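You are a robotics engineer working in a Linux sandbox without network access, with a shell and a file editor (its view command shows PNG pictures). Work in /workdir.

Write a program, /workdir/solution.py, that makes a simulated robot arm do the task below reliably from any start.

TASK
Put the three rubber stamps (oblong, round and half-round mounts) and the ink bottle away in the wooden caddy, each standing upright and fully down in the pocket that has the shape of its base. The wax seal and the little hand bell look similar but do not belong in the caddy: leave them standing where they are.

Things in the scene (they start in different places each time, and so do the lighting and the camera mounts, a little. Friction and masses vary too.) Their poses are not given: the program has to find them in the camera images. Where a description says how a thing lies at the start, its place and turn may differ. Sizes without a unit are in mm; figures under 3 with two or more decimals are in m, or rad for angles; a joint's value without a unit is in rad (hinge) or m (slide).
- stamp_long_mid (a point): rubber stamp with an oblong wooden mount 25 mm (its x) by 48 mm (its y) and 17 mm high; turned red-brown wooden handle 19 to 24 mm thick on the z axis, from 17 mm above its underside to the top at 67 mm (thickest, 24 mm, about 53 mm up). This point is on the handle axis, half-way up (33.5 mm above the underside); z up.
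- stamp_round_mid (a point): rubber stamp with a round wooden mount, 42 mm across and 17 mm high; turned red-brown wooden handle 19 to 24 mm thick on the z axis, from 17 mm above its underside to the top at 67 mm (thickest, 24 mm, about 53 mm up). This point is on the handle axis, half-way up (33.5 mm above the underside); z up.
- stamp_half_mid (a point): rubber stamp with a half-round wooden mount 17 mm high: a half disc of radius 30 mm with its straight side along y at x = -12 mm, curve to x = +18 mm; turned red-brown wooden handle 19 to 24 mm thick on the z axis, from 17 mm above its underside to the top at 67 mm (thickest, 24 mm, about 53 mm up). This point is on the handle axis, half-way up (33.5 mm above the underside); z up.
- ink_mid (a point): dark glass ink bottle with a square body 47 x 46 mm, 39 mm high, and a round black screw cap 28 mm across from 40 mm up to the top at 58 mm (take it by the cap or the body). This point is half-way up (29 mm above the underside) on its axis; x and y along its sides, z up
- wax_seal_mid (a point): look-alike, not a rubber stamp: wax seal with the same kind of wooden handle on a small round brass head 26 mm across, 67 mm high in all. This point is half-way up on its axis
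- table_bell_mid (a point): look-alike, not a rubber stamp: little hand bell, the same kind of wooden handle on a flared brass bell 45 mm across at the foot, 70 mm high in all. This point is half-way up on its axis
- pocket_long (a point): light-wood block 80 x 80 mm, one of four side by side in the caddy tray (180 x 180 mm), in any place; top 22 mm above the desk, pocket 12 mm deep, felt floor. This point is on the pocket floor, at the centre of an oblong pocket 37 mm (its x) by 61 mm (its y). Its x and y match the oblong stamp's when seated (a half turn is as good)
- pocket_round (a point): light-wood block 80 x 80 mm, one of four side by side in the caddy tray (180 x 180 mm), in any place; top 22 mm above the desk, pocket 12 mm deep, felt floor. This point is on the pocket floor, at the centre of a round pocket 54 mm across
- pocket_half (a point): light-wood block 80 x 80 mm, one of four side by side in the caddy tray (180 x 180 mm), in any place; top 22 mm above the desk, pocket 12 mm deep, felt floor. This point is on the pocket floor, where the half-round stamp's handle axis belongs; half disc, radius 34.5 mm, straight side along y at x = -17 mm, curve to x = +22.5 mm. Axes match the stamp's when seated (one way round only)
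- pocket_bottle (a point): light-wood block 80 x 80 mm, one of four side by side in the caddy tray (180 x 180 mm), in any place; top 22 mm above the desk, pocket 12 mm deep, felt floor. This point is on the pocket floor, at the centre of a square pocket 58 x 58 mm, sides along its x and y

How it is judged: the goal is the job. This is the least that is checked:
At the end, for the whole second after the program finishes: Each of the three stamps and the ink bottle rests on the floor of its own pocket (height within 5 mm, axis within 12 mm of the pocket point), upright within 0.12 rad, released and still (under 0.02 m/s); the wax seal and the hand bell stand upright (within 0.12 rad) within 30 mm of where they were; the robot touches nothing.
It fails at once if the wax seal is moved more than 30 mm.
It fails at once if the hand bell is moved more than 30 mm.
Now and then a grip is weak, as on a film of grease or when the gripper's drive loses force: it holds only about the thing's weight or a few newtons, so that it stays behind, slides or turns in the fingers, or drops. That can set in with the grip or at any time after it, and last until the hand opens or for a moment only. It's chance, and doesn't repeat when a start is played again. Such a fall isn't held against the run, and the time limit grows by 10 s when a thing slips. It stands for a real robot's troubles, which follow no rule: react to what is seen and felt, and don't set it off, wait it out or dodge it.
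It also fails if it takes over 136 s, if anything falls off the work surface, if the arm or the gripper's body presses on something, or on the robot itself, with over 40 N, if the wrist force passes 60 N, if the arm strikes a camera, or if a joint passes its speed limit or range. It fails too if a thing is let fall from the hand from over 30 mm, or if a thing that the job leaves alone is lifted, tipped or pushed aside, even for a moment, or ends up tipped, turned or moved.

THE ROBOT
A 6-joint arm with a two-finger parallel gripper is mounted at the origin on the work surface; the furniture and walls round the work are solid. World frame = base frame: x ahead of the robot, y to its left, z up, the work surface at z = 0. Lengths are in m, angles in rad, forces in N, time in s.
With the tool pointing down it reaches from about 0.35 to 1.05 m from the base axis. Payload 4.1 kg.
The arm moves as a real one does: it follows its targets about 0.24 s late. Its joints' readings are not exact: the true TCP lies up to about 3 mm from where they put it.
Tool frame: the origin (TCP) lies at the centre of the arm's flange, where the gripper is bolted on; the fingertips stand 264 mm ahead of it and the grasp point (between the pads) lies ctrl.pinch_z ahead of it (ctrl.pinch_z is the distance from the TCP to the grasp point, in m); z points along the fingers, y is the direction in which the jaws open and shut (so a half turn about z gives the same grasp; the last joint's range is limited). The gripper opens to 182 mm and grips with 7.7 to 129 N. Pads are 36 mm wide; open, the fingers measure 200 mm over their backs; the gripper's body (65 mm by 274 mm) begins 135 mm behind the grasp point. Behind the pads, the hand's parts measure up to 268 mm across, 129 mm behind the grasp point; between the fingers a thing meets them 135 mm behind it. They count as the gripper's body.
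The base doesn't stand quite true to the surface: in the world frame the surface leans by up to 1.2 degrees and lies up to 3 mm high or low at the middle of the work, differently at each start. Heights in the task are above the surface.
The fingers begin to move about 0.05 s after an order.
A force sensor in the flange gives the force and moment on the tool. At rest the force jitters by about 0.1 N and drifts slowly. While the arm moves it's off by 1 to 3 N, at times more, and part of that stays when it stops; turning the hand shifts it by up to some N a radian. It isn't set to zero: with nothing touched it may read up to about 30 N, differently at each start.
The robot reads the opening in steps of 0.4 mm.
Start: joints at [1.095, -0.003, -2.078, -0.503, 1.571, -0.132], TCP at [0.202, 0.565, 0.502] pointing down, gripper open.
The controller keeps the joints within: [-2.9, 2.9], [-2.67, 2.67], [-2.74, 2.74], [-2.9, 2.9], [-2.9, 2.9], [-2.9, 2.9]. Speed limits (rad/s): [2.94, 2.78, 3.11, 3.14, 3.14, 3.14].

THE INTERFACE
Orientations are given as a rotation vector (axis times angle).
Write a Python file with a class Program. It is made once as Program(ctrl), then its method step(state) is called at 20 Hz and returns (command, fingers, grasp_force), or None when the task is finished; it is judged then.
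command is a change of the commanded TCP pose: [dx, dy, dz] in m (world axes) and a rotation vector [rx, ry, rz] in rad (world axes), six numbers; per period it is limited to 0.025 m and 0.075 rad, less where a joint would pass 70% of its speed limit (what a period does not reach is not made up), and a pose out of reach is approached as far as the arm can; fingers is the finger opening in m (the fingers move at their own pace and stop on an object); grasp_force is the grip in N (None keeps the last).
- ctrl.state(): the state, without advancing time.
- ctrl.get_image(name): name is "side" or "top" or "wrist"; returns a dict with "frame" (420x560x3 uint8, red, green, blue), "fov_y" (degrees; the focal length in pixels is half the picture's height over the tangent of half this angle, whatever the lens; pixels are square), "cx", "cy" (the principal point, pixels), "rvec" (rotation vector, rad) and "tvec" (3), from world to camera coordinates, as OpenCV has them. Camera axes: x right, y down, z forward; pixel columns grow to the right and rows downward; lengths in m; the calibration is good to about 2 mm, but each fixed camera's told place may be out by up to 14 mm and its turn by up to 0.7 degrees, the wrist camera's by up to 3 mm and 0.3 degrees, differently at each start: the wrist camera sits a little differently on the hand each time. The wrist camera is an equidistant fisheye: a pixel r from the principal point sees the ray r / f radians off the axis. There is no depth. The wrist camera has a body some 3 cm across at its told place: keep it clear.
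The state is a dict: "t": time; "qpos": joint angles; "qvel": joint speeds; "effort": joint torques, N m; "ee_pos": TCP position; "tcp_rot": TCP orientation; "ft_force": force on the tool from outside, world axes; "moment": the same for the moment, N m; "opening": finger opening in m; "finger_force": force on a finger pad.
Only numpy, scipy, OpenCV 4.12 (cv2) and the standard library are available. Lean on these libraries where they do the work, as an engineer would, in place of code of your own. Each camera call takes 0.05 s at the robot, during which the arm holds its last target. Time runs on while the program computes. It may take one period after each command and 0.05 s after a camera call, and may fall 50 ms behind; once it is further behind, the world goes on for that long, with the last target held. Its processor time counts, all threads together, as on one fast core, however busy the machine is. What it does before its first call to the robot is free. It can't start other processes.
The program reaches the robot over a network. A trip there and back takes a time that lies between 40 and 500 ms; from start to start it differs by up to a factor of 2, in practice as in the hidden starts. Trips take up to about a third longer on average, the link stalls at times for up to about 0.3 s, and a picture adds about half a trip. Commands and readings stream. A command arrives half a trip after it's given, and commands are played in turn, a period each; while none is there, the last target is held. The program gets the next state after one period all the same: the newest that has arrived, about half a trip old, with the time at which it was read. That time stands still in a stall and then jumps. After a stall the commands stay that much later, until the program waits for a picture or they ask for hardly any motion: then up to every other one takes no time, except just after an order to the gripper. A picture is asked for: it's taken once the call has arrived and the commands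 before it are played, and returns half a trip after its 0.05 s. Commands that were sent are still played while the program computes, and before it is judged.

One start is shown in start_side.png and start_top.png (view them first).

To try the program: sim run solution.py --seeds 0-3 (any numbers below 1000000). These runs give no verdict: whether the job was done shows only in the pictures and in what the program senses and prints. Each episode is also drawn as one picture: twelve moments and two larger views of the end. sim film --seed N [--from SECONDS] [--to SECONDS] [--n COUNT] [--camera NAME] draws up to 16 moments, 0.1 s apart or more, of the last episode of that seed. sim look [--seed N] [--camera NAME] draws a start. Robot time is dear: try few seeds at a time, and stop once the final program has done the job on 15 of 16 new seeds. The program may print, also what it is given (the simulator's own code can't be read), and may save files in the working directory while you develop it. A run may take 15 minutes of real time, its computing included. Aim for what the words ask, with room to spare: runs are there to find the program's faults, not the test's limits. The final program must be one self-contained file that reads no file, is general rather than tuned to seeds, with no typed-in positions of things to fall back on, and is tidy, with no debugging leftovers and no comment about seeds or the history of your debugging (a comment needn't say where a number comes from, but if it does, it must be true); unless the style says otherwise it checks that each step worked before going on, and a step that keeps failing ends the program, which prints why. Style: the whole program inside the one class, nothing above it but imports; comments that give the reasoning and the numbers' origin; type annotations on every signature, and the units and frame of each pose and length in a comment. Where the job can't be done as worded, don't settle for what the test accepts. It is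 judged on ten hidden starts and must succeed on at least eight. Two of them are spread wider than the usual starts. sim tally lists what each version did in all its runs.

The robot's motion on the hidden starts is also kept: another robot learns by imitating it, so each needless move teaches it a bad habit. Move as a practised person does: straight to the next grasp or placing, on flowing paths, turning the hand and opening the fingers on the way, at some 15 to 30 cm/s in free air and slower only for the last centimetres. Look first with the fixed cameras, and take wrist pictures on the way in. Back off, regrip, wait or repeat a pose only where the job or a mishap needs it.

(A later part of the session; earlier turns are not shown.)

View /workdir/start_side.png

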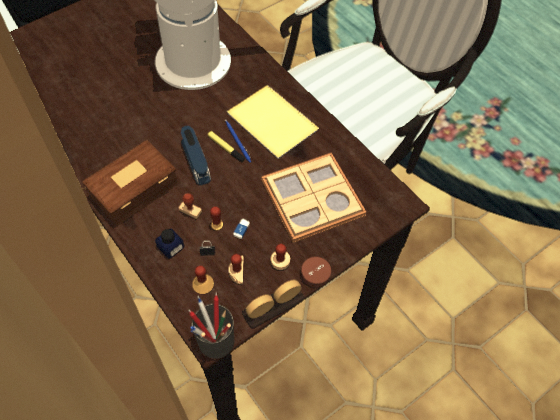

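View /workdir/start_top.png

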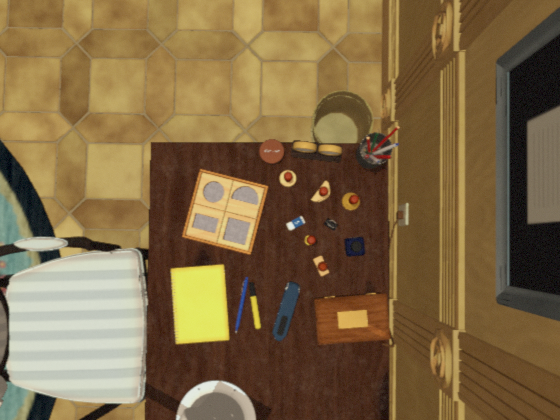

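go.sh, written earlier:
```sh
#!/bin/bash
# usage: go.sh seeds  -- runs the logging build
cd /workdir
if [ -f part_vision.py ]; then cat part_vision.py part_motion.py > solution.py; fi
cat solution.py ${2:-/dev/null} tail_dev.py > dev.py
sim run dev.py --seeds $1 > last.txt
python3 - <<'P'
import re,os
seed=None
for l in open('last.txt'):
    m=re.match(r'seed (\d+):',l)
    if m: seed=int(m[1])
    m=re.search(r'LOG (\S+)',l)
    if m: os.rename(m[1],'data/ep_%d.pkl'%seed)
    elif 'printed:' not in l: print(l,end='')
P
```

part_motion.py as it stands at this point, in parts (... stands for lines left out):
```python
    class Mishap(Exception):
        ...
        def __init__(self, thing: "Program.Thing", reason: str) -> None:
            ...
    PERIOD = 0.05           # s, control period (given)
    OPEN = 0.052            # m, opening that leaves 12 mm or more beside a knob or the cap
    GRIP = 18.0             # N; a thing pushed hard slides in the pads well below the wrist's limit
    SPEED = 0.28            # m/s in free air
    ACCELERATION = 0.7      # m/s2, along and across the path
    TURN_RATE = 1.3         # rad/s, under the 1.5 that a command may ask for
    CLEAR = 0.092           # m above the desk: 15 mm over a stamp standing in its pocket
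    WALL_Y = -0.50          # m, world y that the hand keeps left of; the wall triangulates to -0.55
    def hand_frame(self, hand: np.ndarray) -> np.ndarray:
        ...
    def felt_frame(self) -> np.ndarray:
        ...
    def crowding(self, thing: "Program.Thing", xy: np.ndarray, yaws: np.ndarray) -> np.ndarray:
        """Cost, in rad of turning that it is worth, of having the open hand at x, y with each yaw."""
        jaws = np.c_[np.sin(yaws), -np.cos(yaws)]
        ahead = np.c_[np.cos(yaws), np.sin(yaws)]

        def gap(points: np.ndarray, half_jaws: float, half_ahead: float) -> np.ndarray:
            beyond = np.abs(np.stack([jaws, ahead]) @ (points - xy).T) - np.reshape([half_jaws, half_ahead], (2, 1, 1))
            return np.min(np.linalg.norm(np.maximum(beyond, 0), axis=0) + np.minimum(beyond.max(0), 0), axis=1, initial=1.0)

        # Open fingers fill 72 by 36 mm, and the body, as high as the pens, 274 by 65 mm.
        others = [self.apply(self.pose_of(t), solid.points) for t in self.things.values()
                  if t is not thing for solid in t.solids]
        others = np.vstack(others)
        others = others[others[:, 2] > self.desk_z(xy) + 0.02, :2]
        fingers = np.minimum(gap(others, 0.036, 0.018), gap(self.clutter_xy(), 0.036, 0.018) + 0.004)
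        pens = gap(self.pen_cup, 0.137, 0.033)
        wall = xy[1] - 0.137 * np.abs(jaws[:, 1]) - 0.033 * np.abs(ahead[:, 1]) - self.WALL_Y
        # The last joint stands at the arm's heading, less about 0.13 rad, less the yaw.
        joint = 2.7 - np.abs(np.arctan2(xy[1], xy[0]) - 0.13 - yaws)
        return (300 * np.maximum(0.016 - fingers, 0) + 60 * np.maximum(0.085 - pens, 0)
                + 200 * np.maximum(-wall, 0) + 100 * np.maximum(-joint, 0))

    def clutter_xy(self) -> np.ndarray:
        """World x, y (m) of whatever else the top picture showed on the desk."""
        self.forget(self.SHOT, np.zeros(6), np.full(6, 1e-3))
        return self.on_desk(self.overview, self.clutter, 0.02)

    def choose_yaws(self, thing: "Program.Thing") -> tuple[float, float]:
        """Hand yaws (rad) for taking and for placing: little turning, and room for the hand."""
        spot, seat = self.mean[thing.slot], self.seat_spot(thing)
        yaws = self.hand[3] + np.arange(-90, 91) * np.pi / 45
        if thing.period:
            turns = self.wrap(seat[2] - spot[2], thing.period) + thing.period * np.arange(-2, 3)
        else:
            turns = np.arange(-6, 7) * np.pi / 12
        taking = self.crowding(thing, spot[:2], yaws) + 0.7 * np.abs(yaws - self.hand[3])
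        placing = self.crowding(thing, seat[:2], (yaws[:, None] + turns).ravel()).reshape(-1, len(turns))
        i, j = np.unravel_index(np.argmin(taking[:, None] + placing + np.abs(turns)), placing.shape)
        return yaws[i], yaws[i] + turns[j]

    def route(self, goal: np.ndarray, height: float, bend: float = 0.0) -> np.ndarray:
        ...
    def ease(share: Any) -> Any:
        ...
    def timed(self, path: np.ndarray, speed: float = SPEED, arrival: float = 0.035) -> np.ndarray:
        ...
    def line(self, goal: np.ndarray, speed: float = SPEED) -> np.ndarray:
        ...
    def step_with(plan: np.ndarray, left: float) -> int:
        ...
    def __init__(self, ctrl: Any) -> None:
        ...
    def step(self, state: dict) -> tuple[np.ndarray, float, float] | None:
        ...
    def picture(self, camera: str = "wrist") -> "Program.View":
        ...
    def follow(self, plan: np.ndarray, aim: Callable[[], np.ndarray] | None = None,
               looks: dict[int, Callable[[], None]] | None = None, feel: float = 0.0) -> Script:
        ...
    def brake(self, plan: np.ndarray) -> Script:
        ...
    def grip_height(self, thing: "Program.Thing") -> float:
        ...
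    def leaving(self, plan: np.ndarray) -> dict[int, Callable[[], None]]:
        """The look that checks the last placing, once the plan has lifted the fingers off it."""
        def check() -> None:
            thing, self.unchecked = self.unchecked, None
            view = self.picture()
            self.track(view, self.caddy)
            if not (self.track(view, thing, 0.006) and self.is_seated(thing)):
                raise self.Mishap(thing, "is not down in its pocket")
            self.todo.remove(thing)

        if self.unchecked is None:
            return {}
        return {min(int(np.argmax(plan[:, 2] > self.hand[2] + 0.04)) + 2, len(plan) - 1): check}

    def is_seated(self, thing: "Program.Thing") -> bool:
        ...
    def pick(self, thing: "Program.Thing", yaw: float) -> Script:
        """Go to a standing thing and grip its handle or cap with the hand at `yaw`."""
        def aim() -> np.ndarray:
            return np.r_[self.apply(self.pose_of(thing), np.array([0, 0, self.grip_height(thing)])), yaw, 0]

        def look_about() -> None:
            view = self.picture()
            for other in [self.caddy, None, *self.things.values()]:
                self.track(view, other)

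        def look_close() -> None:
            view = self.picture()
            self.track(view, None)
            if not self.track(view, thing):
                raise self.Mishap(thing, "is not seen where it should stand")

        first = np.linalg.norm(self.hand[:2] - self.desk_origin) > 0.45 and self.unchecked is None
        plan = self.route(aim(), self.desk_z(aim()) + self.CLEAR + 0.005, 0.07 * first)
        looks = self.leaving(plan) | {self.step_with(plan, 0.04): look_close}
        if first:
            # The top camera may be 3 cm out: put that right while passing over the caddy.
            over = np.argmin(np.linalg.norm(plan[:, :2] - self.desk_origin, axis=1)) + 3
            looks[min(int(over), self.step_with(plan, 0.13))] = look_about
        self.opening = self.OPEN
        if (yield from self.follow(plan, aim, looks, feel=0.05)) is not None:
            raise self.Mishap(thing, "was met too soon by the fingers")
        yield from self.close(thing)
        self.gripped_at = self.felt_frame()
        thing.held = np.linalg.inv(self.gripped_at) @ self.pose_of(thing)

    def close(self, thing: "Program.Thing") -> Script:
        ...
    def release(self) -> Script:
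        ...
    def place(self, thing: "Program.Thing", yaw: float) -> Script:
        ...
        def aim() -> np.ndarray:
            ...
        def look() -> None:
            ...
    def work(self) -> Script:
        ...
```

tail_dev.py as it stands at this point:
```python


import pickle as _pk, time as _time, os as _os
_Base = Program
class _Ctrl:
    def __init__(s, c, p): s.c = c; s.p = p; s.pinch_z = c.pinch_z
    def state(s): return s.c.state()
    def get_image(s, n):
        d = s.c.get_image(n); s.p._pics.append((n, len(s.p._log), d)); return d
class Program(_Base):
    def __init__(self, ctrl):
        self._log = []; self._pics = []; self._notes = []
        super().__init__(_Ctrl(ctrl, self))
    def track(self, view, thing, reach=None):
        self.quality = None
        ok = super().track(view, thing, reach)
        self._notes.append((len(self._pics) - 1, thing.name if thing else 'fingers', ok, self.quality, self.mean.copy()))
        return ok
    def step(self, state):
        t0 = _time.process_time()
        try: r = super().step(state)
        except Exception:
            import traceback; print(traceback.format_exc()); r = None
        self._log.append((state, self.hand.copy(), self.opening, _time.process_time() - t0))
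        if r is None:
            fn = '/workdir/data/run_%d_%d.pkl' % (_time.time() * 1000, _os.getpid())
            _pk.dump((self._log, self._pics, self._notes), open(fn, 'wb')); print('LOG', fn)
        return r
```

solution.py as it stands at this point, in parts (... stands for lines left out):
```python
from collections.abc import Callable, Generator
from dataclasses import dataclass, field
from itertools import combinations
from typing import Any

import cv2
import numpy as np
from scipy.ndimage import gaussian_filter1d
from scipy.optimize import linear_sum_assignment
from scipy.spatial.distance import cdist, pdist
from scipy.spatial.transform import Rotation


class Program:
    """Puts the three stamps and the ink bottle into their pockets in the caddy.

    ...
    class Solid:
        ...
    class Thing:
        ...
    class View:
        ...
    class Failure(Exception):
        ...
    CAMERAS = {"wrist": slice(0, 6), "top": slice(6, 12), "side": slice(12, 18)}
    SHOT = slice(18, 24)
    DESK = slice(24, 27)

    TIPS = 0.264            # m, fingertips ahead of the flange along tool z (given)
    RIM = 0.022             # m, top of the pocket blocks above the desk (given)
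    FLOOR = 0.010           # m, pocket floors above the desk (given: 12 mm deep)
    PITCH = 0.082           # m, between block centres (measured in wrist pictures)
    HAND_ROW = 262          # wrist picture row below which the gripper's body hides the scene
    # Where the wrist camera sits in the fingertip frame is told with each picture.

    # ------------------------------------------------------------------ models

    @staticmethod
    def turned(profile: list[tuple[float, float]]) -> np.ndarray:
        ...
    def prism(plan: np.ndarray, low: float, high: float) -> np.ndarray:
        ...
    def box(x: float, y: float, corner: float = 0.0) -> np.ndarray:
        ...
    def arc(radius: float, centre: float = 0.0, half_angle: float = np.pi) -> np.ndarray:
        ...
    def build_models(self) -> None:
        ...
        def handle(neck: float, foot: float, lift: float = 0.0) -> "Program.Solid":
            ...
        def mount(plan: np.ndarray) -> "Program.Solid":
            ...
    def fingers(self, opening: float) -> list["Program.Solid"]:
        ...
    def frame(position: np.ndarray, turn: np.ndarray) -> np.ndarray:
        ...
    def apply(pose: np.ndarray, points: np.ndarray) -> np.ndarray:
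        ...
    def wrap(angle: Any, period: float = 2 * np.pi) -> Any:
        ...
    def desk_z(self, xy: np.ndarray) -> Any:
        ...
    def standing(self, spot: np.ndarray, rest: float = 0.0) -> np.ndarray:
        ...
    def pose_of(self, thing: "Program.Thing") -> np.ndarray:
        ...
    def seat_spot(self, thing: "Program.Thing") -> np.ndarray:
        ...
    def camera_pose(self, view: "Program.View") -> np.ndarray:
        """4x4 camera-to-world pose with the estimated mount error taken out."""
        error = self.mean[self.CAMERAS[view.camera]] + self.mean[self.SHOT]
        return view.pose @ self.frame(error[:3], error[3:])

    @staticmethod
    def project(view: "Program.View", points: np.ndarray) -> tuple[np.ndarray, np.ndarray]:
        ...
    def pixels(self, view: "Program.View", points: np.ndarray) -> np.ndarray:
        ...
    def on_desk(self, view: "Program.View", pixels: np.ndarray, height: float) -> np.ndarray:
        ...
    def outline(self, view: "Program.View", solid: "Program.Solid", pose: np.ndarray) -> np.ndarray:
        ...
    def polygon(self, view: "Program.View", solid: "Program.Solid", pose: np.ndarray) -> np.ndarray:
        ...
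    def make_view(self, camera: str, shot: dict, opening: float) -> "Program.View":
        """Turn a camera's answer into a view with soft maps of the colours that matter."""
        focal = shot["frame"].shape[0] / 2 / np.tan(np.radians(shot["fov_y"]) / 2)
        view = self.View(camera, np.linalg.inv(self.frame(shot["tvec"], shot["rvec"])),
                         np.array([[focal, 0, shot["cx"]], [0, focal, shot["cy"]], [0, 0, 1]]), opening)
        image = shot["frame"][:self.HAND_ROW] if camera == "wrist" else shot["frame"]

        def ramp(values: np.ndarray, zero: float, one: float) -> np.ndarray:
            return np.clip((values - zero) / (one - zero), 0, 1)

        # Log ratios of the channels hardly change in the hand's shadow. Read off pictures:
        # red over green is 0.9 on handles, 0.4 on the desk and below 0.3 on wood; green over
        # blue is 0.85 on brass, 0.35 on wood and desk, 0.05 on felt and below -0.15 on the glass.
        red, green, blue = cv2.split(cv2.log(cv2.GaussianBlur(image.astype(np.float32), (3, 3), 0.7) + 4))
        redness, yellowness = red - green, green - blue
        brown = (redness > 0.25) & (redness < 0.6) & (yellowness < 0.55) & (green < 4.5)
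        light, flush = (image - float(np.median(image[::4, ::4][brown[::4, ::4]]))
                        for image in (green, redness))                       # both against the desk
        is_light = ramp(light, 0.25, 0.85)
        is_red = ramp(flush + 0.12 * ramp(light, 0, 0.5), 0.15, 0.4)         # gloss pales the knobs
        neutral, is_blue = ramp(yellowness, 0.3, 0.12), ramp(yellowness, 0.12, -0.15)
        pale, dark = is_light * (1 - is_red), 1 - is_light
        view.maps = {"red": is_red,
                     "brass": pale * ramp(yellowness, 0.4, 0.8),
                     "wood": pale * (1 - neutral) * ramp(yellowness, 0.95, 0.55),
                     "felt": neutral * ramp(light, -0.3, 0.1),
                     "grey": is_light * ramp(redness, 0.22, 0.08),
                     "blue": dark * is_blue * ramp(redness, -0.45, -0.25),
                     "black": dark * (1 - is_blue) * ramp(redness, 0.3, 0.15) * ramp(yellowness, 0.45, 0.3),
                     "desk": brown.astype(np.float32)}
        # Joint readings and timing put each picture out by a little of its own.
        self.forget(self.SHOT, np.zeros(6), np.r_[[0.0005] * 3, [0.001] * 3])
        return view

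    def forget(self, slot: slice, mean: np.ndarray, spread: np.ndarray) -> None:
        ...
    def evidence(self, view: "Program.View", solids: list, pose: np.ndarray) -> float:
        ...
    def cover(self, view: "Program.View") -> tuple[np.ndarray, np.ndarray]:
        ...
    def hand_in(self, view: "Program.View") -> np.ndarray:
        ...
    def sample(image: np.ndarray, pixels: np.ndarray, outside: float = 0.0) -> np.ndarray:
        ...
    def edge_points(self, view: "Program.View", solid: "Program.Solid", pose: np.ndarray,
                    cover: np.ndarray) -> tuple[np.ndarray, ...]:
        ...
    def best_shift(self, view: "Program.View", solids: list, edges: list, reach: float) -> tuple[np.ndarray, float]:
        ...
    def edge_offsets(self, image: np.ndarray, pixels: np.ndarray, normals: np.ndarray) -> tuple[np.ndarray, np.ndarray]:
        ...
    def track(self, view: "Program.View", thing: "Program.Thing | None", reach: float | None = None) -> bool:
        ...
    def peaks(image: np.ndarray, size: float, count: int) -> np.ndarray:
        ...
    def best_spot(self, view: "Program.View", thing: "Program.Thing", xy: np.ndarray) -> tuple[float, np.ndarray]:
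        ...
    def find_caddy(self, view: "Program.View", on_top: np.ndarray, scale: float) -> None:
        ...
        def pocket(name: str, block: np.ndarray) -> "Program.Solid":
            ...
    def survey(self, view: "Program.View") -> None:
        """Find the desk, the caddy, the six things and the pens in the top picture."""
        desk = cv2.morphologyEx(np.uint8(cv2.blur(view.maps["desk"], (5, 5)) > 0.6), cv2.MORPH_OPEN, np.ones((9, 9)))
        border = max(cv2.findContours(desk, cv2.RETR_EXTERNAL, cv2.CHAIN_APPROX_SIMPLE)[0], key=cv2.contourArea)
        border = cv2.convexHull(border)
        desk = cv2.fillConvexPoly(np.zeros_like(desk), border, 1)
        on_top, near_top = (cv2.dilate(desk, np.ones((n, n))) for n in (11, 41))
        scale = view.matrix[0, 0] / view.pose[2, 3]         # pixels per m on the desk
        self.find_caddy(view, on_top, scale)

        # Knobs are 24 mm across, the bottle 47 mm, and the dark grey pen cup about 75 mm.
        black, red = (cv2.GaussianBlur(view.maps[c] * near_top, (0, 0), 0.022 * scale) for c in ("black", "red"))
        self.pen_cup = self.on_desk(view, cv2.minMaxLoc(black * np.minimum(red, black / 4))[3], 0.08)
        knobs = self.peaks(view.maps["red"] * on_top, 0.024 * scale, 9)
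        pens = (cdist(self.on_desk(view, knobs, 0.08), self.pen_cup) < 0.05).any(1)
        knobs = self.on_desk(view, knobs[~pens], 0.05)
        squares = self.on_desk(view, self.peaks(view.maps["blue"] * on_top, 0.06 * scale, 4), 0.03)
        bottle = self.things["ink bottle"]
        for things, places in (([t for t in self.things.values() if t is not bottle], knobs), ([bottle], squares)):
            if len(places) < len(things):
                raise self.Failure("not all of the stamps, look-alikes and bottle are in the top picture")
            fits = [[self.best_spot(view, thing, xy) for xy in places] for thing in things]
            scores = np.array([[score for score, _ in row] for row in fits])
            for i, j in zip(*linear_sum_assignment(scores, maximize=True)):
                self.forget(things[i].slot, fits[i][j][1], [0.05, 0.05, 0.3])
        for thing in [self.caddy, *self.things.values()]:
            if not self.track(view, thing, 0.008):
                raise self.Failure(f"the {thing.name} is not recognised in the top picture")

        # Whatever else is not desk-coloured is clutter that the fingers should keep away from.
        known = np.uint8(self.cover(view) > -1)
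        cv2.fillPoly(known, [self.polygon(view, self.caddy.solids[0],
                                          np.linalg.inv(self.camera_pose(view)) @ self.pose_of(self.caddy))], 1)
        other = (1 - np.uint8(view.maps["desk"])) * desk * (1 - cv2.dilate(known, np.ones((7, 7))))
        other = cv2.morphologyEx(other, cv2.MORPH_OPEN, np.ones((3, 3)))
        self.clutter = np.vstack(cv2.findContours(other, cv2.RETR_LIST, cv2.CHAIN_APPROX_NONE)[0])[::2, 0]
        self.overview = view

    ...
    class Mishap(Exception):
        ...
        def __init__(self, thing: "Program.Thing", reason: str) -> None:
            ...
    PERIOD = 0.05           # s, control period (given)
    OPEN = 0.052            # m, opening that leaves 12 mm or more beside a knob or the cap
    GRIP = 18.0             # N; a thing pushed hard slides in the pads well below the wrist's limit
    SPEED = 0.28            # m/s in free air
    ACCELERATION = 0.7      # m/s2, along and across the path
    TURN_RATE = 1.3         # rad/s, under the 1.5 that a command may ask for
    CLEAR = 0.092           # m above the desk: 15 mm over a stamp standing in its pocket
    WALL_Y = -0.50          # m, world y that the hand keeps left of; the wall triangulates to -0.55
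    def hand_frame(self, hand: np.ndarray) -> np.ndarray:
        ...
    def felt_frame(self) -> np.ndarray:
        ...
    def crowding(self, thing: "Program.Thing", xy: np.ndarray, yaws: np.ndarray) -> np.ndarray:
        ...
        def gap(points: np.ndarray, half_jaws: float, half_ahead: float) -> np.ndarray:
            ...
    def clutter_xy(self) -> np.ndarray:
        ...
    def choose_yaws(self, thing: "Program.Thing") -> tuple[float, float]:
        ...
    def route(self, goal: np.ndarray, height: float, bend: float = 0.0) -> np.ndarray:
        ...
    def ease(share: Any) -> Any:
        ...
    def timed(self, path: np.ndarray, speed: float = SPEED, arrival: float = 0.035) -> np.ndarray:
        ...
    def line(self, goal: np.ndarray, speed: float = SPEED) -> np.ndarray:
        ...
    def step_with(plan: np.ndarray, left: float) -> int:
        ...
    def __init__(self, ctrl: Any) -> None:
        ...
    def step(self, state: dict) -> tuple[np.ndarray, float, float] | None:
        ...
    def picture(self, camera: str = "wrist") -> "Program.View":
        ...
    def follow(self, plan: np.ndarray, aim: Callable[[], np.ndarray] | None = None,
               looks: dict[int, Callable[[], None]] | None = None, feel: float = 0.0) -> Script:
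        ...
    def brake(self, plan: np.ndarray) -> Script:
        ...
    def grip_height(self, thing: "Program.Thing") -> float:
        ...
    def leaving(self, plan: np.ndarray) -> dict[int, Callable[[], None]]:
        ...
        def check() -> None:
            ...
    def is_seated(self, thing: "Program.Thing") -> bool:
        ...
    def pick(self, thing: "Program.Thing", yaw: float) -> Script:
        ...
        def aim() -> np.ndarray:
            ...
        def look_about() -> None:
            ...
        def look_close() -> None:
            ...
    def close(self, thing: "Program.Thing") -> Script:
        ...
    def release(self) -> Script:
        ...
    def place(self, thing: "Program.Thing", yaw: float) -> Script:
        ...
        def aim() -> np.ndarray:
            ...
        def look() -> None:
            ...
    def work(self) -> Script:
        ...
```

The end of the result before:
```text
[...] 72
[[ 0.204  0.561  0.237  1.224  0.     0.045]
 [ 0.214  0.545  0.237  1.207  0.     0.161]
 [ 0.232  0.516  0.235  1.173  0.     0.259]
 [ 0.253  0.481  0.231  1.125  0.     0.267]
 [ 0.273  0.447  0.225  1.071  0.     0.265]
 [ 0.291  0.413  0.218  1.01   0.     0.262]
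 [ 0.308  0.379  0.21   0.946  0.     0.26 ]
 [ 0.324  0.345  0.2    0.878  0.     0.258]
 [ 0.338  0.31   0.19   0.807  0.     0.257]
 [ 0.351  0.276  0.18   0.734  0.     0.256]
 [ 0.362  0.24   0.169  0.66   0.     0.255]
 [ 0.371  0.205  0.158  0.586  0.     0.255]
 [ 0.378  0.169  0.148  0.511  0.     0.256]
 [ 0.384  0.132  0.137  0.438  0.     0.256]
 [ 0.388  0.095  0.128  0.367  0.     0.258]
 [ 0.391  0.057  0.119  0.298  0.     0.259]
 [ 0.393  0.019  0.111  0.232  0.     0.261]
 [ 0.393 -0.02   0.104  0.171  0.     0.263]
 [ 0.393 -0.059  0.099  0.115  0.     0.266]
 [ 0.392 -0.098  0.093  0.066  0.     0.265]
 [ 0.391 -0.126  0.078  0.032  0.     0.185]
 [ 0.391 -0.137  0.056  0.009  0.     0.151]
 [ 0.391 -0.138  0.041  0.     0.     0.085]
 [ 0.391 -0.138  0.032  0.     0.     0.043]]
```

```bash
cd /workdir; time ./go.sh 0-1
```

```text
seed 0: ran (31.77 s, 0.26 s of it while the program computed)
  peaks (forces smoothed over 0.04 s; joint_speed as a share of its limit): {'wrist_N': 7.79, 'joint_speed': 0.36}
    held (array([0., 0.]), np.float64(0.9992880821228027)) 7
    met None
    held (array([2., 0.]), np.float64(0.5518587112426758)) 10
    met None
    held (array([-1.,  1.]), np.float64(1.0)) 7
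    met None
    held (array([-1.,  1.]), np.float64(0.859864354133606)) 8
    met None
    All four things are in their pockets.
seed 1: ran (6.2 s, 0.19 s of it while the program computed)
  peaks (forces smoothed over 0.04 s; joint_speed as a share of its limit): {'wrist_N': 1.92, 'joint_speed': 0.19}
    3.7 s: the oblong stamp is not seen where it should stand.
seed 0 drawn, picture: /workdir/pics/film_27_0.png
seed 1 drawn, picture: /workdir/pics/film_27_1.png
2 run

real	0m29.825s
user	0m0.054s
sys	0m0.010s
```

View /workdir/pics/film_27_0.png

```bash
cd /workdir; cat > show.py <<'E'
import pickle,sys,numpy as np,cv2
np.set_printoptions(precision=1,suppress=True,linewidth=220)
seed=int(sys.argv[1]);log,pics,notes=pickle.load(open('data/ep_%d.pkl'%seed,'rb'))
for k,name,ok,q,m in notes: print(k,pics[k][0],'%.1f'%log[min(pics[k][1],len(log)-1)][0]['t'],name,ok,q,'wrist',m[:6]*1e3,'desk',m[24:27]*1e3,'caddy',m[-3:]*1e3)
sel=[int(a) for a in sys.argv[2:]] or range(1,len(pics))
a=[]
for i in sel:
    im=pics[i][2]['frame'][:300].copy() if pics[i][0]=='wrist' else pics[i][2]['frame'][100:400].copy();cv2.putText(im,str(i),(5,20),0,.7,(0,255,0),2);a.append(im)
n=3 if len(a)>4 else 2
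a+=[0*a[0]]*n
im=np.vstack([np.hstack(a[i:i+n]) for i in range(0,len(a)-n,n)])
cv2.imwrite('o.png',cv2.resize(im,None,fx=3/n,fy=3/n)[...,::-1])
E
python3 show.py 1; cp o.png o2.png; python3 show.py 0
```

View /workdir/o.png

View /workdir/o2.png

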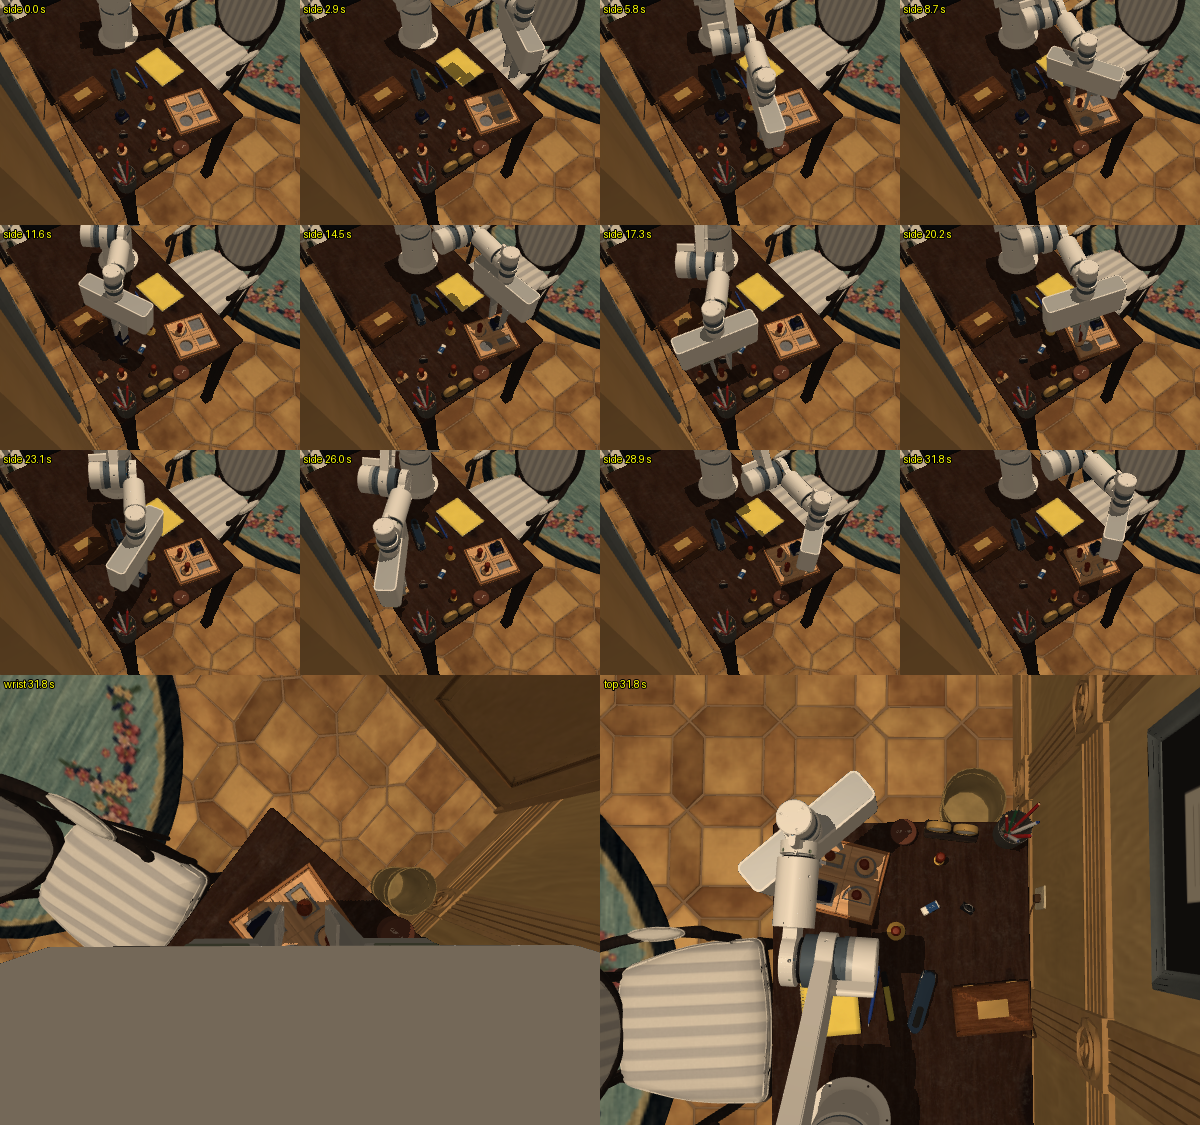

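```text
1 top 0.0 caddy True [1.0, 1.0, 1.0, 0.96, 1.0] wrist [0. 0. 0. 0. 0. 0.] desk [-0.6 -1.3 -1.4] caddy [537.5  54.3 223.9]
1 top 0.0 oblong stamp True [1.0, 1.0] wrist [0. 0. 0. 0. 0. 0.] desk [-0.6 -3.2 -1. ] caddy [538.2  54.1 224.1]
1 top 0.0 round stamp True [1.0, 1.0] wrist [0. 0. 0. 0. 0. 0.] desk [-0.6 -3.6 -1.8] caddy [538.3  54.4 224.1]
1 top 0.0 half-round stamp True [1.0, 1.0] wrist [0. 0. 0. 0. 0. 0.] desk [-0.6 -5.7 -0.3] caddy [539.   53.7 224.3]
1 top 0.0 ink bottle True [1.0, 1.0] wrist [0. 0. 0. 0. 0. 0.] desk [-0.7 -8.3 -3. ] caddy [539.8  55.  224.4]
1 top 0.0 wax seal True [1.0] wrist [0. 0. 0. 0. 0. 0.] desk [-0.7 -8.3 -2.9] caddy [539.7  54.9 224.4]
1 top 0.0 hand bell True [1.0, 1.0] wrist [0. 0. 0. 0. 0. 0.] desk [ -0.7 -10.5  -0.4] caddy [540.3  54.  224.7]
2 wrist 3.0 caddy True [0.67, 0.85, 0.96, 0.92] wrist [-0.3 -0.4  0.1  0.5 -0.1  0.7] desk [  0.1 -13.8  -1.6] caddy [544.8  35.7 229.1]
2 wrist 3.0 fingers True [0.96, 0.63] wrist [ 2.2 -0.2  0.7 -1.5  1.2  1.2] desk [ -0.  -13.1  -3. ] caddy [547.2  33.8 228.8]
2 wrist 3.0 oblong stamp False None wrist [ 2.2 -0.2  0.7 -1.5  1.2  1.2] desk [ -0.  -13.1  -3. ] caddy [547.2  33.8 228.8]
2 wrist 3.0 round stamp False None wrist [ 2.2 -0.2  0.7 -1.5  1.2  1.2] desk [ -0.  -13.1  -3. ] caddy [547.2  33.8 228.8]
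2 wrist 3.0 half-round stamp False None wrist [ 2.2 -0.2  0.7 -1.5  1.2  1.2] desk [ -0.  -13.1  -3. ] caddy [547.2  33.8 228.8]
2 wrist 3.0 ink bottle False None wrist [ 2.2 -0.2  0.7 -1.5  1.2  1.2] desk [ -0.  -13.1  -3. ] caddy [547.2  33.8 228.8]
2 wrist 3.0 wax seal False None wrist [ 2.2 -0.2  0.7 -1.5  1.2  1.2] desk [ -0.  -13.1  -3. ] caddy [547.2  33.8 228.8]
2 wrist 3.0 hand bell False None wrist [ 2.2 -0.2  0.7 -1.5  1.2  1.2] desk [ -0.  -13.1  -3. ] caddy [547.2  33.8 228.8]
3 wrist 3.7 fingers True [1.0, 1.0] wrist [ 2.4 -0.6  1.  -3.   0.6  1.3] desk [ -0.3 -13.4  -3.6] caddy [547.   33.6 228.8]
3 wrist 3.7 oblong stamp False None wrist [ 2.4 -0.6  1.  -3.   0.6  1.3] desk [ -0.3 -13.4  -3.6] caddy [547.   33.6 228.8]
1 top 0.0 caddy True [1.0, 1.0, 1.0, 1.0, 1.0] wrist [0. 0. 0. 0. 0. 0.] desk [0.1 2.8 1.3] caddy [ 574.4   16.1 -251.5]
1 top 0.0 oblong stamp True [1.0, 1.0] wrist [0. 0. 0. 0. 0. 0.] desk [0.1 1.3 2.3] caddy [ 575.1   15.7 -251.4]
1 top 0.0 round stamp True [1.0, 1.0] wrist [0. 0. 0. 0. 0. 0.] desk [0.1 1.1 4.1] caddy [ 575.2   15.  -251.3]
1 top 0.0 half-round stamp True [1.0, 1.0] wrist [0. 0. 0. 0. 0. 0.] desk [0.1 1.  7.4] caddy [ 575.3   13.8 -251.1]
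1 top 0.0 ink bottle True [1.0, 1.0] wrist [0. 0. 0. 0. 0. 0.] desk [0.  1.  7.8] caddy [ 575.4   14.1 -251.2]
1 top 0.0 wax seal True [1.0] wrist [0. 0. 0. 0. 0. 0.] desk [0.  0.6 7.8] caddy [ 575.5   14.2 -251.1]
1 top 0.0 hand bell True [1.0, 1.0] wrist [0. 0. 0. 0. 0. 0.] desk [0.  0.1 9.7] caddy [ 575.7   13.7 -251. ]
2 wrist 3.2 caddy True [0.91, 0.89, 0.93, 0.91, 0.96] wrist [ 0.1 -0.2  0.7 -0.1 -0.3  1.5] desk [ 2.7 -0.7 13.2] caddy [ 567.8   13.9 -239.4]
2 wrist 3.2 fingers True [0.89, 1.0] wrist [-0.6 -0.4  0.5 -1.3  1.5  1.7] desk [ 3.  -0.3 12.5] caddy [ 567.6   13.7 -239.2]
2 wrist 3.2 oblong stamp False None wrist [-0.6 -0.4  0.5 -1.3  1.5  1.7] desk [ 3.  -0.3 12.5] caddy [ 567.6   13.7 -239.2]
2 wrist 3.2 round stamp False None wrist [-0.6 -0.4  0.5 -1.3  1.5  1.7] desk [ 3.  -0.3 12.5] caddy [ 567.6   13.7 -239.2]
2 wrist 3.2 half-round stamp False None wrist [-0.6 -0.4  0.5 -1.3  1.5  1.7] desk [ 3.  -0.3 12.5] caddy [ 567.6   13.7 -239.2]
2 wrist 3.2 ink bottle False None wrist [-0.6 -0.4  0.5 -1.3  1.5  1.7] desk [ 3.  -0.3 12.5] caddy [ 567.6   13.7 -239.2]
2 wrist 3.2 wax seal False None wrist [-0.6 -0.4  0.5 -1.3  1.5  1.7] desk [ 3.  -0.3 12.5] caddy [ 567.6   13.7 -239.2]
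2 wrist 3.2 hand bell False None wrist [-0.6 -0.4  0.5 -1.3  1.5  1.7] desk [ 3.  -0.3 12.5] caddy [ 567.6   13.7 -239.2]
3 wrist 3.9 fingers True [1.0, 1.0] wrist [-0.7 -0.9  0.6 -3.3  2.   1.7] desk [ 3.  -0.4 11.7] caddy [ 567.6   13.4 -239.1]
3 wrist 3.9 half-round stamp True [1.0] wrist [-0.7 -0.9  0.6 -3.3  2.   1.7] desk [ 3.  -0.4 11.1] caddy [ 567.6   13.3 -239.2]
4 wrist 6.9 caddy True [1.0, 0.89, 1.0, 1.0, 0.92] wrist [-0.7 -0.8  0.6 -2.7  2.2  1.1] desk [3.9 1.8 6.2] caddy [ 568.2   13.4 -237.7]
5 wrist 8.8 caddy True [0.98, 0.89, 1.0, 0.93] wrist [-0.8 -0.6  0.4 -1.6  2.6  1.4] desk [4.2 3.8 5.1] caddy [ 568.7   13.9 -238.2]
5 wrist 8.8 half-round stamp True [1.0, 0.86] wrist [-0.8 -0.6  0.4 -1.7  2.5  1.4] desk [4.2 3.  6. ] caddy [ 568.7   13.9 -238.2]
6 wrist 9.8 fingers True [1.0, 0.74] wrist [-0.8 -0.8  0.  -3.   2.6  1.3] desk [4.5 3.4 5.1] caddy [ 568.7   13.7 -238.1]
6 wrist 9.8 ink bottle True [1.0] wrist [-0.8 -0.8 -0.  -2.9  2.6  1.1] desk [4.6 3.2 5. ] caddy [ 568.8   13.7 -237.7]
7 wrist 12.9 caddy True [0.96, 0.85, 0.88, 0.94] wrist [-0.8 -0.8 -0.  -2.8  2.6  1.1] desk [4.5 2.7 4.9] caddy [ 568.8   13.7 -237.6]
8 wrist 14.6 caddy True [0.97, 0.88, 0.94] wrist [-0.8 -0.8 -0.1 -2.8  2.6  1.3] desk [4.5 2.4 5.3] caddy [ 568.9   13.7 -237.8]
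8 wrist 14.6 ink bottle True [1.0, 1.0] wrist [-0.8 -0.8 -0.1 -2.9  2.6  1.3] desk [4.4 2.4 4.9] caddy [ 568.9   13.6 -237.8]
9 wrist 16.9 fingers True [0.96, 1.0] wrist [-0.8 -0.9  0.2 -3.2  2.7  1.1] desk [4.2 2.6 4.7] caddy [ 568.9   13.6 -237.6]
9 wrist 16.9 round stamp True [1.0, 1.0] wrist [-0.7 -0.8 -0.1 -2.5  2.5  2.2] desk [4.7 2.1 2.4] caddy [ 568.8   13.7 -239. ]
10 wrist 20.1 caddy True [1.0, 0.83, 0.98] wrist [-0.8 -0.4 -0.8  0.1  2.9  2.9] desk [5.8 2.3 4.8] caddy [ 568.5   14.5 -239.4]
11 wrist 21.8 caddy True [1.0, 0.89, 0.97] wrist [-0.8 -0.2 -1.2  1.1  2.8  2.5] desk [6.1 2.  5.9] caddy [ 568.3   14.9 -238.9]
11 wrist 21.8 round stamp True [1.0, 1.0] wrist [-0.9 -0.3 -1.1  0.8  3.   2.6] desk [6.1 3.5 5.9] caddy [ 568.3   14.9 -239.1]
12 wrist 23.5 fingers True [1.0, 1.0] wrist [-0.9 -0.4 -0.9  0.1  3.1  2.6] desk [6.  3.6 5.4] caddy [ 568.3   14.8 -239. ]
12 wrist 23.5 oblong stamp True [1.0] wrist [-0.9 -0.4 -1.   0.2  3.1  2.8] desk [6.  3.5 5.8] caddy [ 568.3   14.8 -239.3]
13 wrist 27.4 caddy True [0.85, 0.94, 0.92, 0.81] wrist [-0.9 -0.4 -1.   0.4  3.   2.8] desk [5.9 3.7 5.8] caddy [ 568.2   14.9 -239.1]
14 wrist 29.6 caddy True [0.71, 0.94] wrist [-0.9 -0.4 -1.1  0.5  3.   2.3] desk [6.  3.6 6.1] caddy [ 568.1   14.9 -238.5]
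14 wrist 29.6 oblong stamp True [1.0, 1.0] wrist [-0.9 -0.4 -1.1  0.4  3.1  2.4] desk [6.  3.6 7.5] caddy [ 568.1   14.9 -238.6]
```

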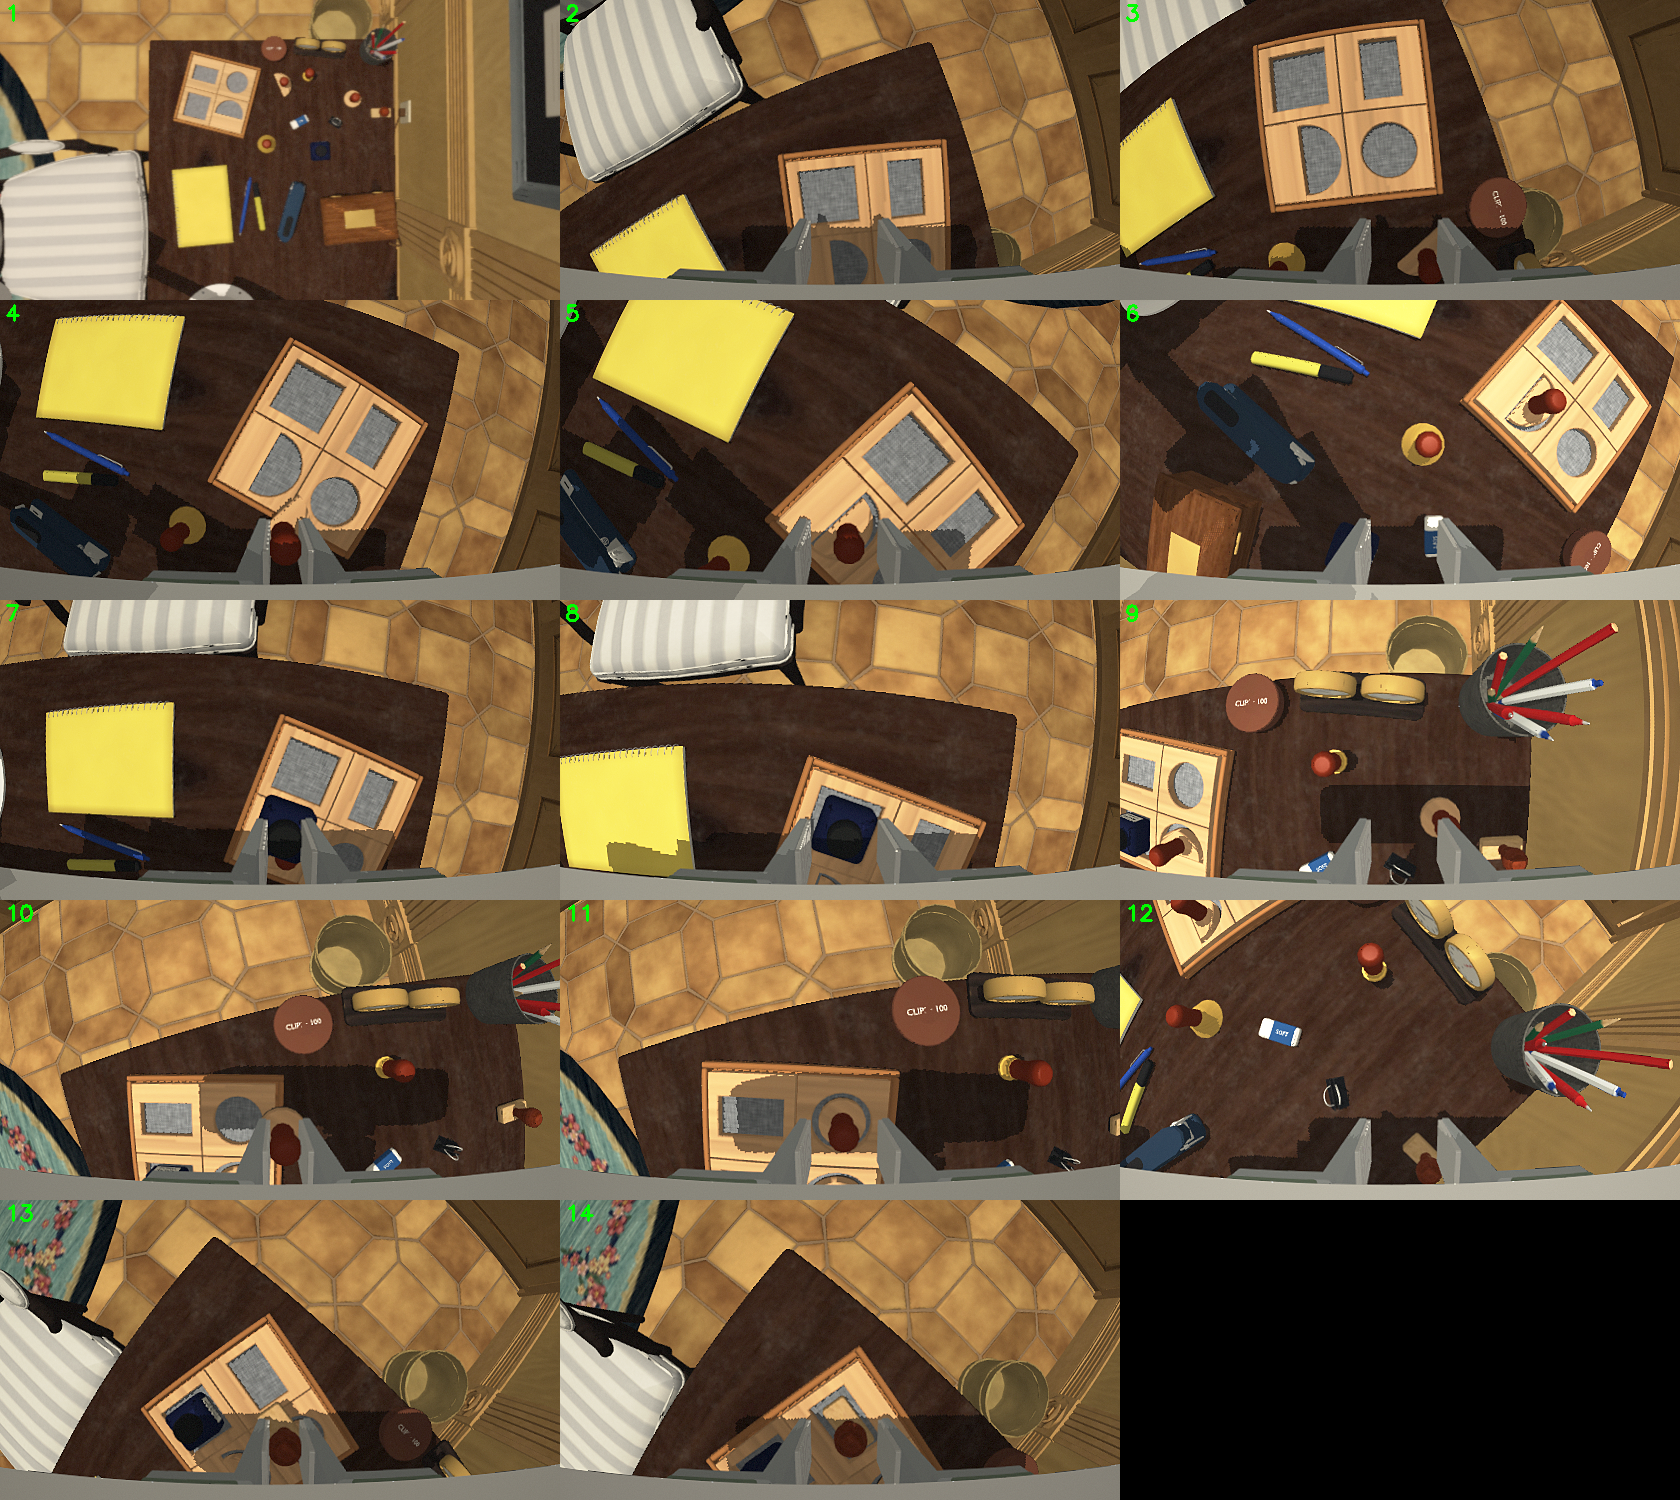

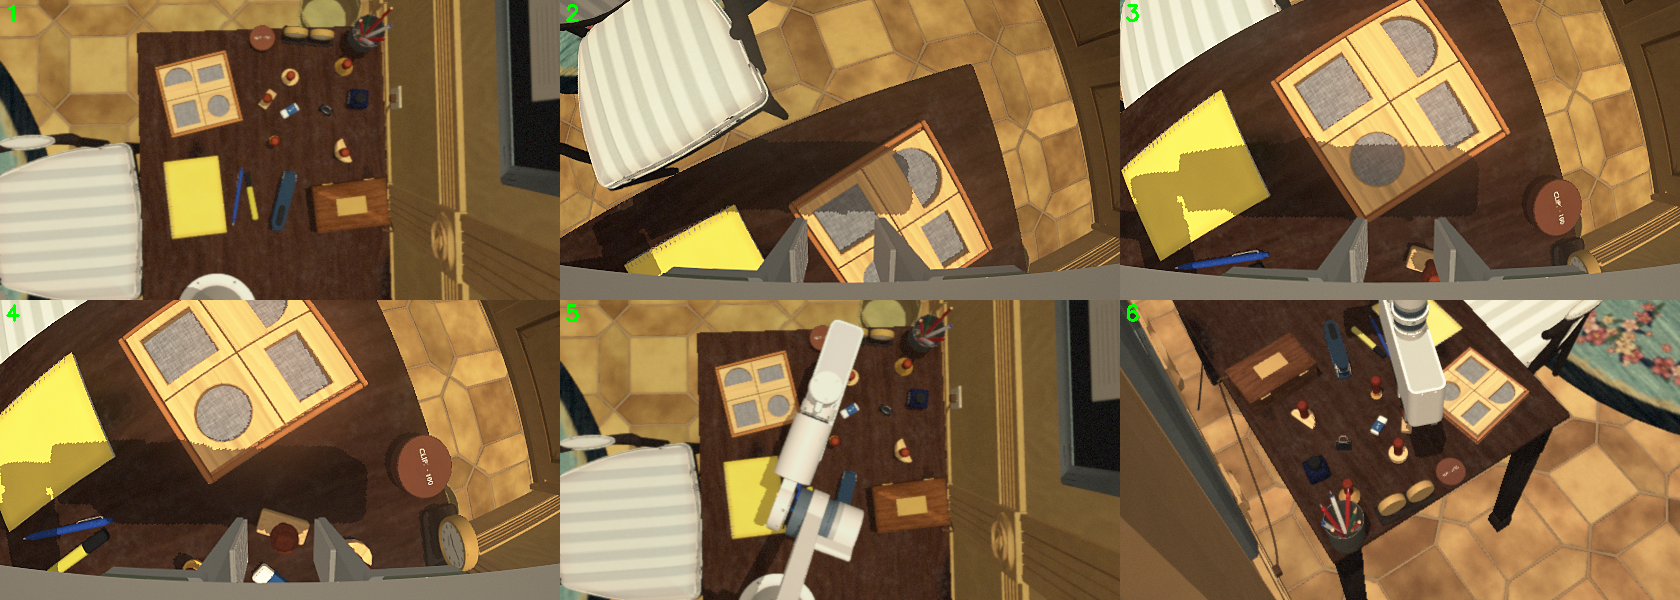

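```bash
cd /workdir; python3 - <<'E'
s=open('part_motion.py').read()
def rep(a,b):
    global s
    assert s.count(a)==1,(s.count(a),a)
    s=s.replace(a,b)
rep('''        looks = self.leaving(plan) | {self.step_with(plan, 0.04): look_close}
''','''        # The fingers hide the thing until they are nearly over it.
        over = np.nonzero(np.linalg.norm(plan[:, :2] - plan[-1, :2], axis=1) > 0.012)[0]
        looks = self.leaving(plan) | {min(max(over, default=0) + self.LAG, len(plan) - 4): look_close}
''')
rep('''axis=1)) + 3
            looks[min(int(over), self.step_with(plan, 0.13))]''','''axis=1)) + self.LAG + 3
            looks[min(int(over), self.step_with(plan, 0.07))]''')
rep('''            self.track(view, None)
            if not''','''            self.track(view, None)
            self.track(view, self.caddy)
            if not''')
rep('''    OPEN = ''','''    LAG = 5                 # periods by which a picture shows the arm behind its commands
    OPEN = ''')
rep('self.CLEAR + 0.005,','self.CLEAR + 0.012,')
rep("self.hand[2] + 0.04)) + 2","self.hand[2] + 0.025)) + self.LAG - 1")
rep("pens = gap(self.pen_cup,","pens = gap(self.on_desk(self.overview, self.pen_cup, 0.08),")
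rep('''        fingers = np.minimum(gap(others, 0.036, 0.018), gap(self.clutter_xy(), 0.036, 0.018) + 0.004)
''','''        clutter = self.on_desk(self.overview, self.clutter, 0.02)
        clutter = clutter[np.linalg.norm(clutter - xy, axis=1) < 0.06]
        fingers = np.minimum(gap(others, 0.036, 0.018), gap(clutter, 0.036, 0.018) + 0.004)
''')
a=s.index('    def clutter_xy');b=s.index('    def choose_yaws');s=s[:a]+s[b:]
open('part_motion.py','w').write(s)
s=open('part_vision.py').read()
rep('HAND_ROW = 262','HAND_ROW = 268')
rep('''        self.pen_cup = self.on_desk(view, cv2.minMaxLoc(black * np.minimum(red, black / 4))[3], 0.08)
''','''        self.pen_cup = cv2.minMaxLoc(black * np.minimum(red, black / 4))[3]     # pixel
''')
rep('''(cdist(self.on_desk(view, knobs, 0.08), self.pen_cup) < 0.05).any(1)''','np.linalg.norm(knobs - self.pen_cup, axis=1) < 0.05 * scale')
rep('import cdist, pdist','import pdist')
rep('''        return view

''','''        self.cov[self.caddy.slot, self.caddy.slot] += np.diag([0.0003, 0.0003, 0.002]) ** 2
        return view

''')
open('part_vision.py','w').write(s)
s=open('tail_dev.py').read()
rep("self.mean.copy()))","self.mean.copy()))\n        self._snap.append({n: (t.rest, t.held) for n, t in self.things.items()})")
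rep("self._notes = []","self._notes = []; self._snap = []")
rep("self._notes), open","self._notes, self._snap), open")
open('tail_dev.py','w').write(s)
E
sed -i 's/log,pics,notes=/log,pics,notes,*_=/' show.py; time ./go.sh 1-8
```

```text
seed 1: ran (10.97 s, 0.18 s of it while the program computed)
  peaks (forces smoothed over 0.04 s; joint_speed as a share of its limit): {'wrist_N': 1.93, 'joint_speed': 0.38}
    held (array([0., 1.]), np.float64(0.38741626739501955)) 10
    met None
    8.5 s: the oblong stamp is not down in its pocket.
seed 2: ran (31.78 s, 0.23 s of it while the program computed)
  peaks (forces smoothed over 0.04 s; joint_speed as a share of its limit): {'wrist_N': 6.34, 'joint_speed': 0.25}
    held (array([0., 0.]), np.float64(0.9995062351226807)) 7
    met None
    held (array([ 0., -3.]), np.float64(0.9996365308761597)) 7
    met None
    held (array([0., 2.]), np.float64(0.39624926447868347)) 16
    met None
    held (array([-1.,  1.]), np.float64(1.0)) 7
    met None
    All four things are in their pockets.
seed 3: ran (8.48 s, 0.13 s of it while the program computed)
  peaks (forces smoothed over 0.04 s; joint_speed as a share of its limit): {'wrist_N': 1.87, 'joint_speed': 0.18}
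    6.2 s: the ink bottle slipped out of the fingers.
seed 4: ran (25.05 s, 0.17 s of it while the program computed)
  peaks (forces smoothed over 0.04 s; joint_speed as a share of its limit): {'wrist_N': 5.14, 'joint_speed': 0.42}
    held (array([ 0., -1.]), np.float64(0.4315892287663051)) 13
    met None
    held (array([-1., -1.]), np.float64(0.45998533566792804)) 12
    met None
    held (array([-1.,  0.]), np.float64(0.2326223679951259)) 14
    met None
    22.7 s: the oblong stamp is not down in its pocket.
seed 5: ran (31.93 s, 0.15 s of it while the program computed)
  peaks (forces smoothed over 0.04 s; joint_speed as a share of its limit): {'wrist_N': 7.96, 'joint_speed': 0.43}
    held (array([0., 0.]), np.float64(1.0)) 13
    met None
    held (array([ 2., -1.]), np.float64(0.9174070358276367)) 14
    met 0.0018096485396235026
    held (array([-1., -1.]), np.float64(0.46009814739227295)) 16
    met None
    held (array([-1., -2.]), np.float64(0.9994708697001139)) 12
    met None
    All four things are in their pockets.
seed 6: ran (33.27 s, 0.18 s of it while the program computed)
  peaks (forces smoothed over 0.04 s; joint_speed as a share of its limit): {'wrist_N': 2.79, 'joint_speed': 0.24}
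    held (array([0., 0.]), np.float64(0.4504990875720978)) 16
    met None
    held (array([0., 0.]), np.float64(0.9942625999450684)) 10
    met None
    held (array([-1., -1.]), np.float64(1.0)) 10
    met None
    held (array([0., 2.]), np.float64(1.0)) 9
    met None
    All four things are in their pockets.
seed 7: ran (14.26 s, 0.13 s of it while the program computed)
  peaks (forces smoothed over 0.04 s; joint_speed as a share of its limit): {'wrist_N': 4.06, 'joint_speed': 0.3}
    held (array([0., 0.]), np.float64(1.0)) 9
    met None
    11.9 s: the round stamp is not between the fingers.
seed 8: ran (9.8 s, 0.16 s of it while the program computed)
  peaks (forces smoothed over 0.04 s; joint_speed as a share of its limit): {'wrist_N': 24.19, 'joint_speed': 0.37}
    held (array([0., 0.]), np.float64(1.0)) 9
    met 0.009752920345085542
    7.5 s: the half-round stamp does not go down into its pocket.
seed 1 drawn, picture: /workdir/pics/film_35_1.png
seed 2 drawn, picture: /workdir/pics/film_35_2.png
seed 3 drawn, picture: /workdir/pics/film_35_3.png
seed 4 drawn, picture: /workdir/pics/film_35_4.png
seed 5 drawn, picture: /workdir/pics/film_35_5.png
seed 6 drawn, picture: /workdir/pics/film_35_6.png
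seed 7 drawn, picture: /workdir/pics/film_35_7.png
seed 8 drawn, picture: /workdir/pics/film_35_8.png
8 run

real	1m6.882s
user	0m0.051s
sys	0m0.017s
```

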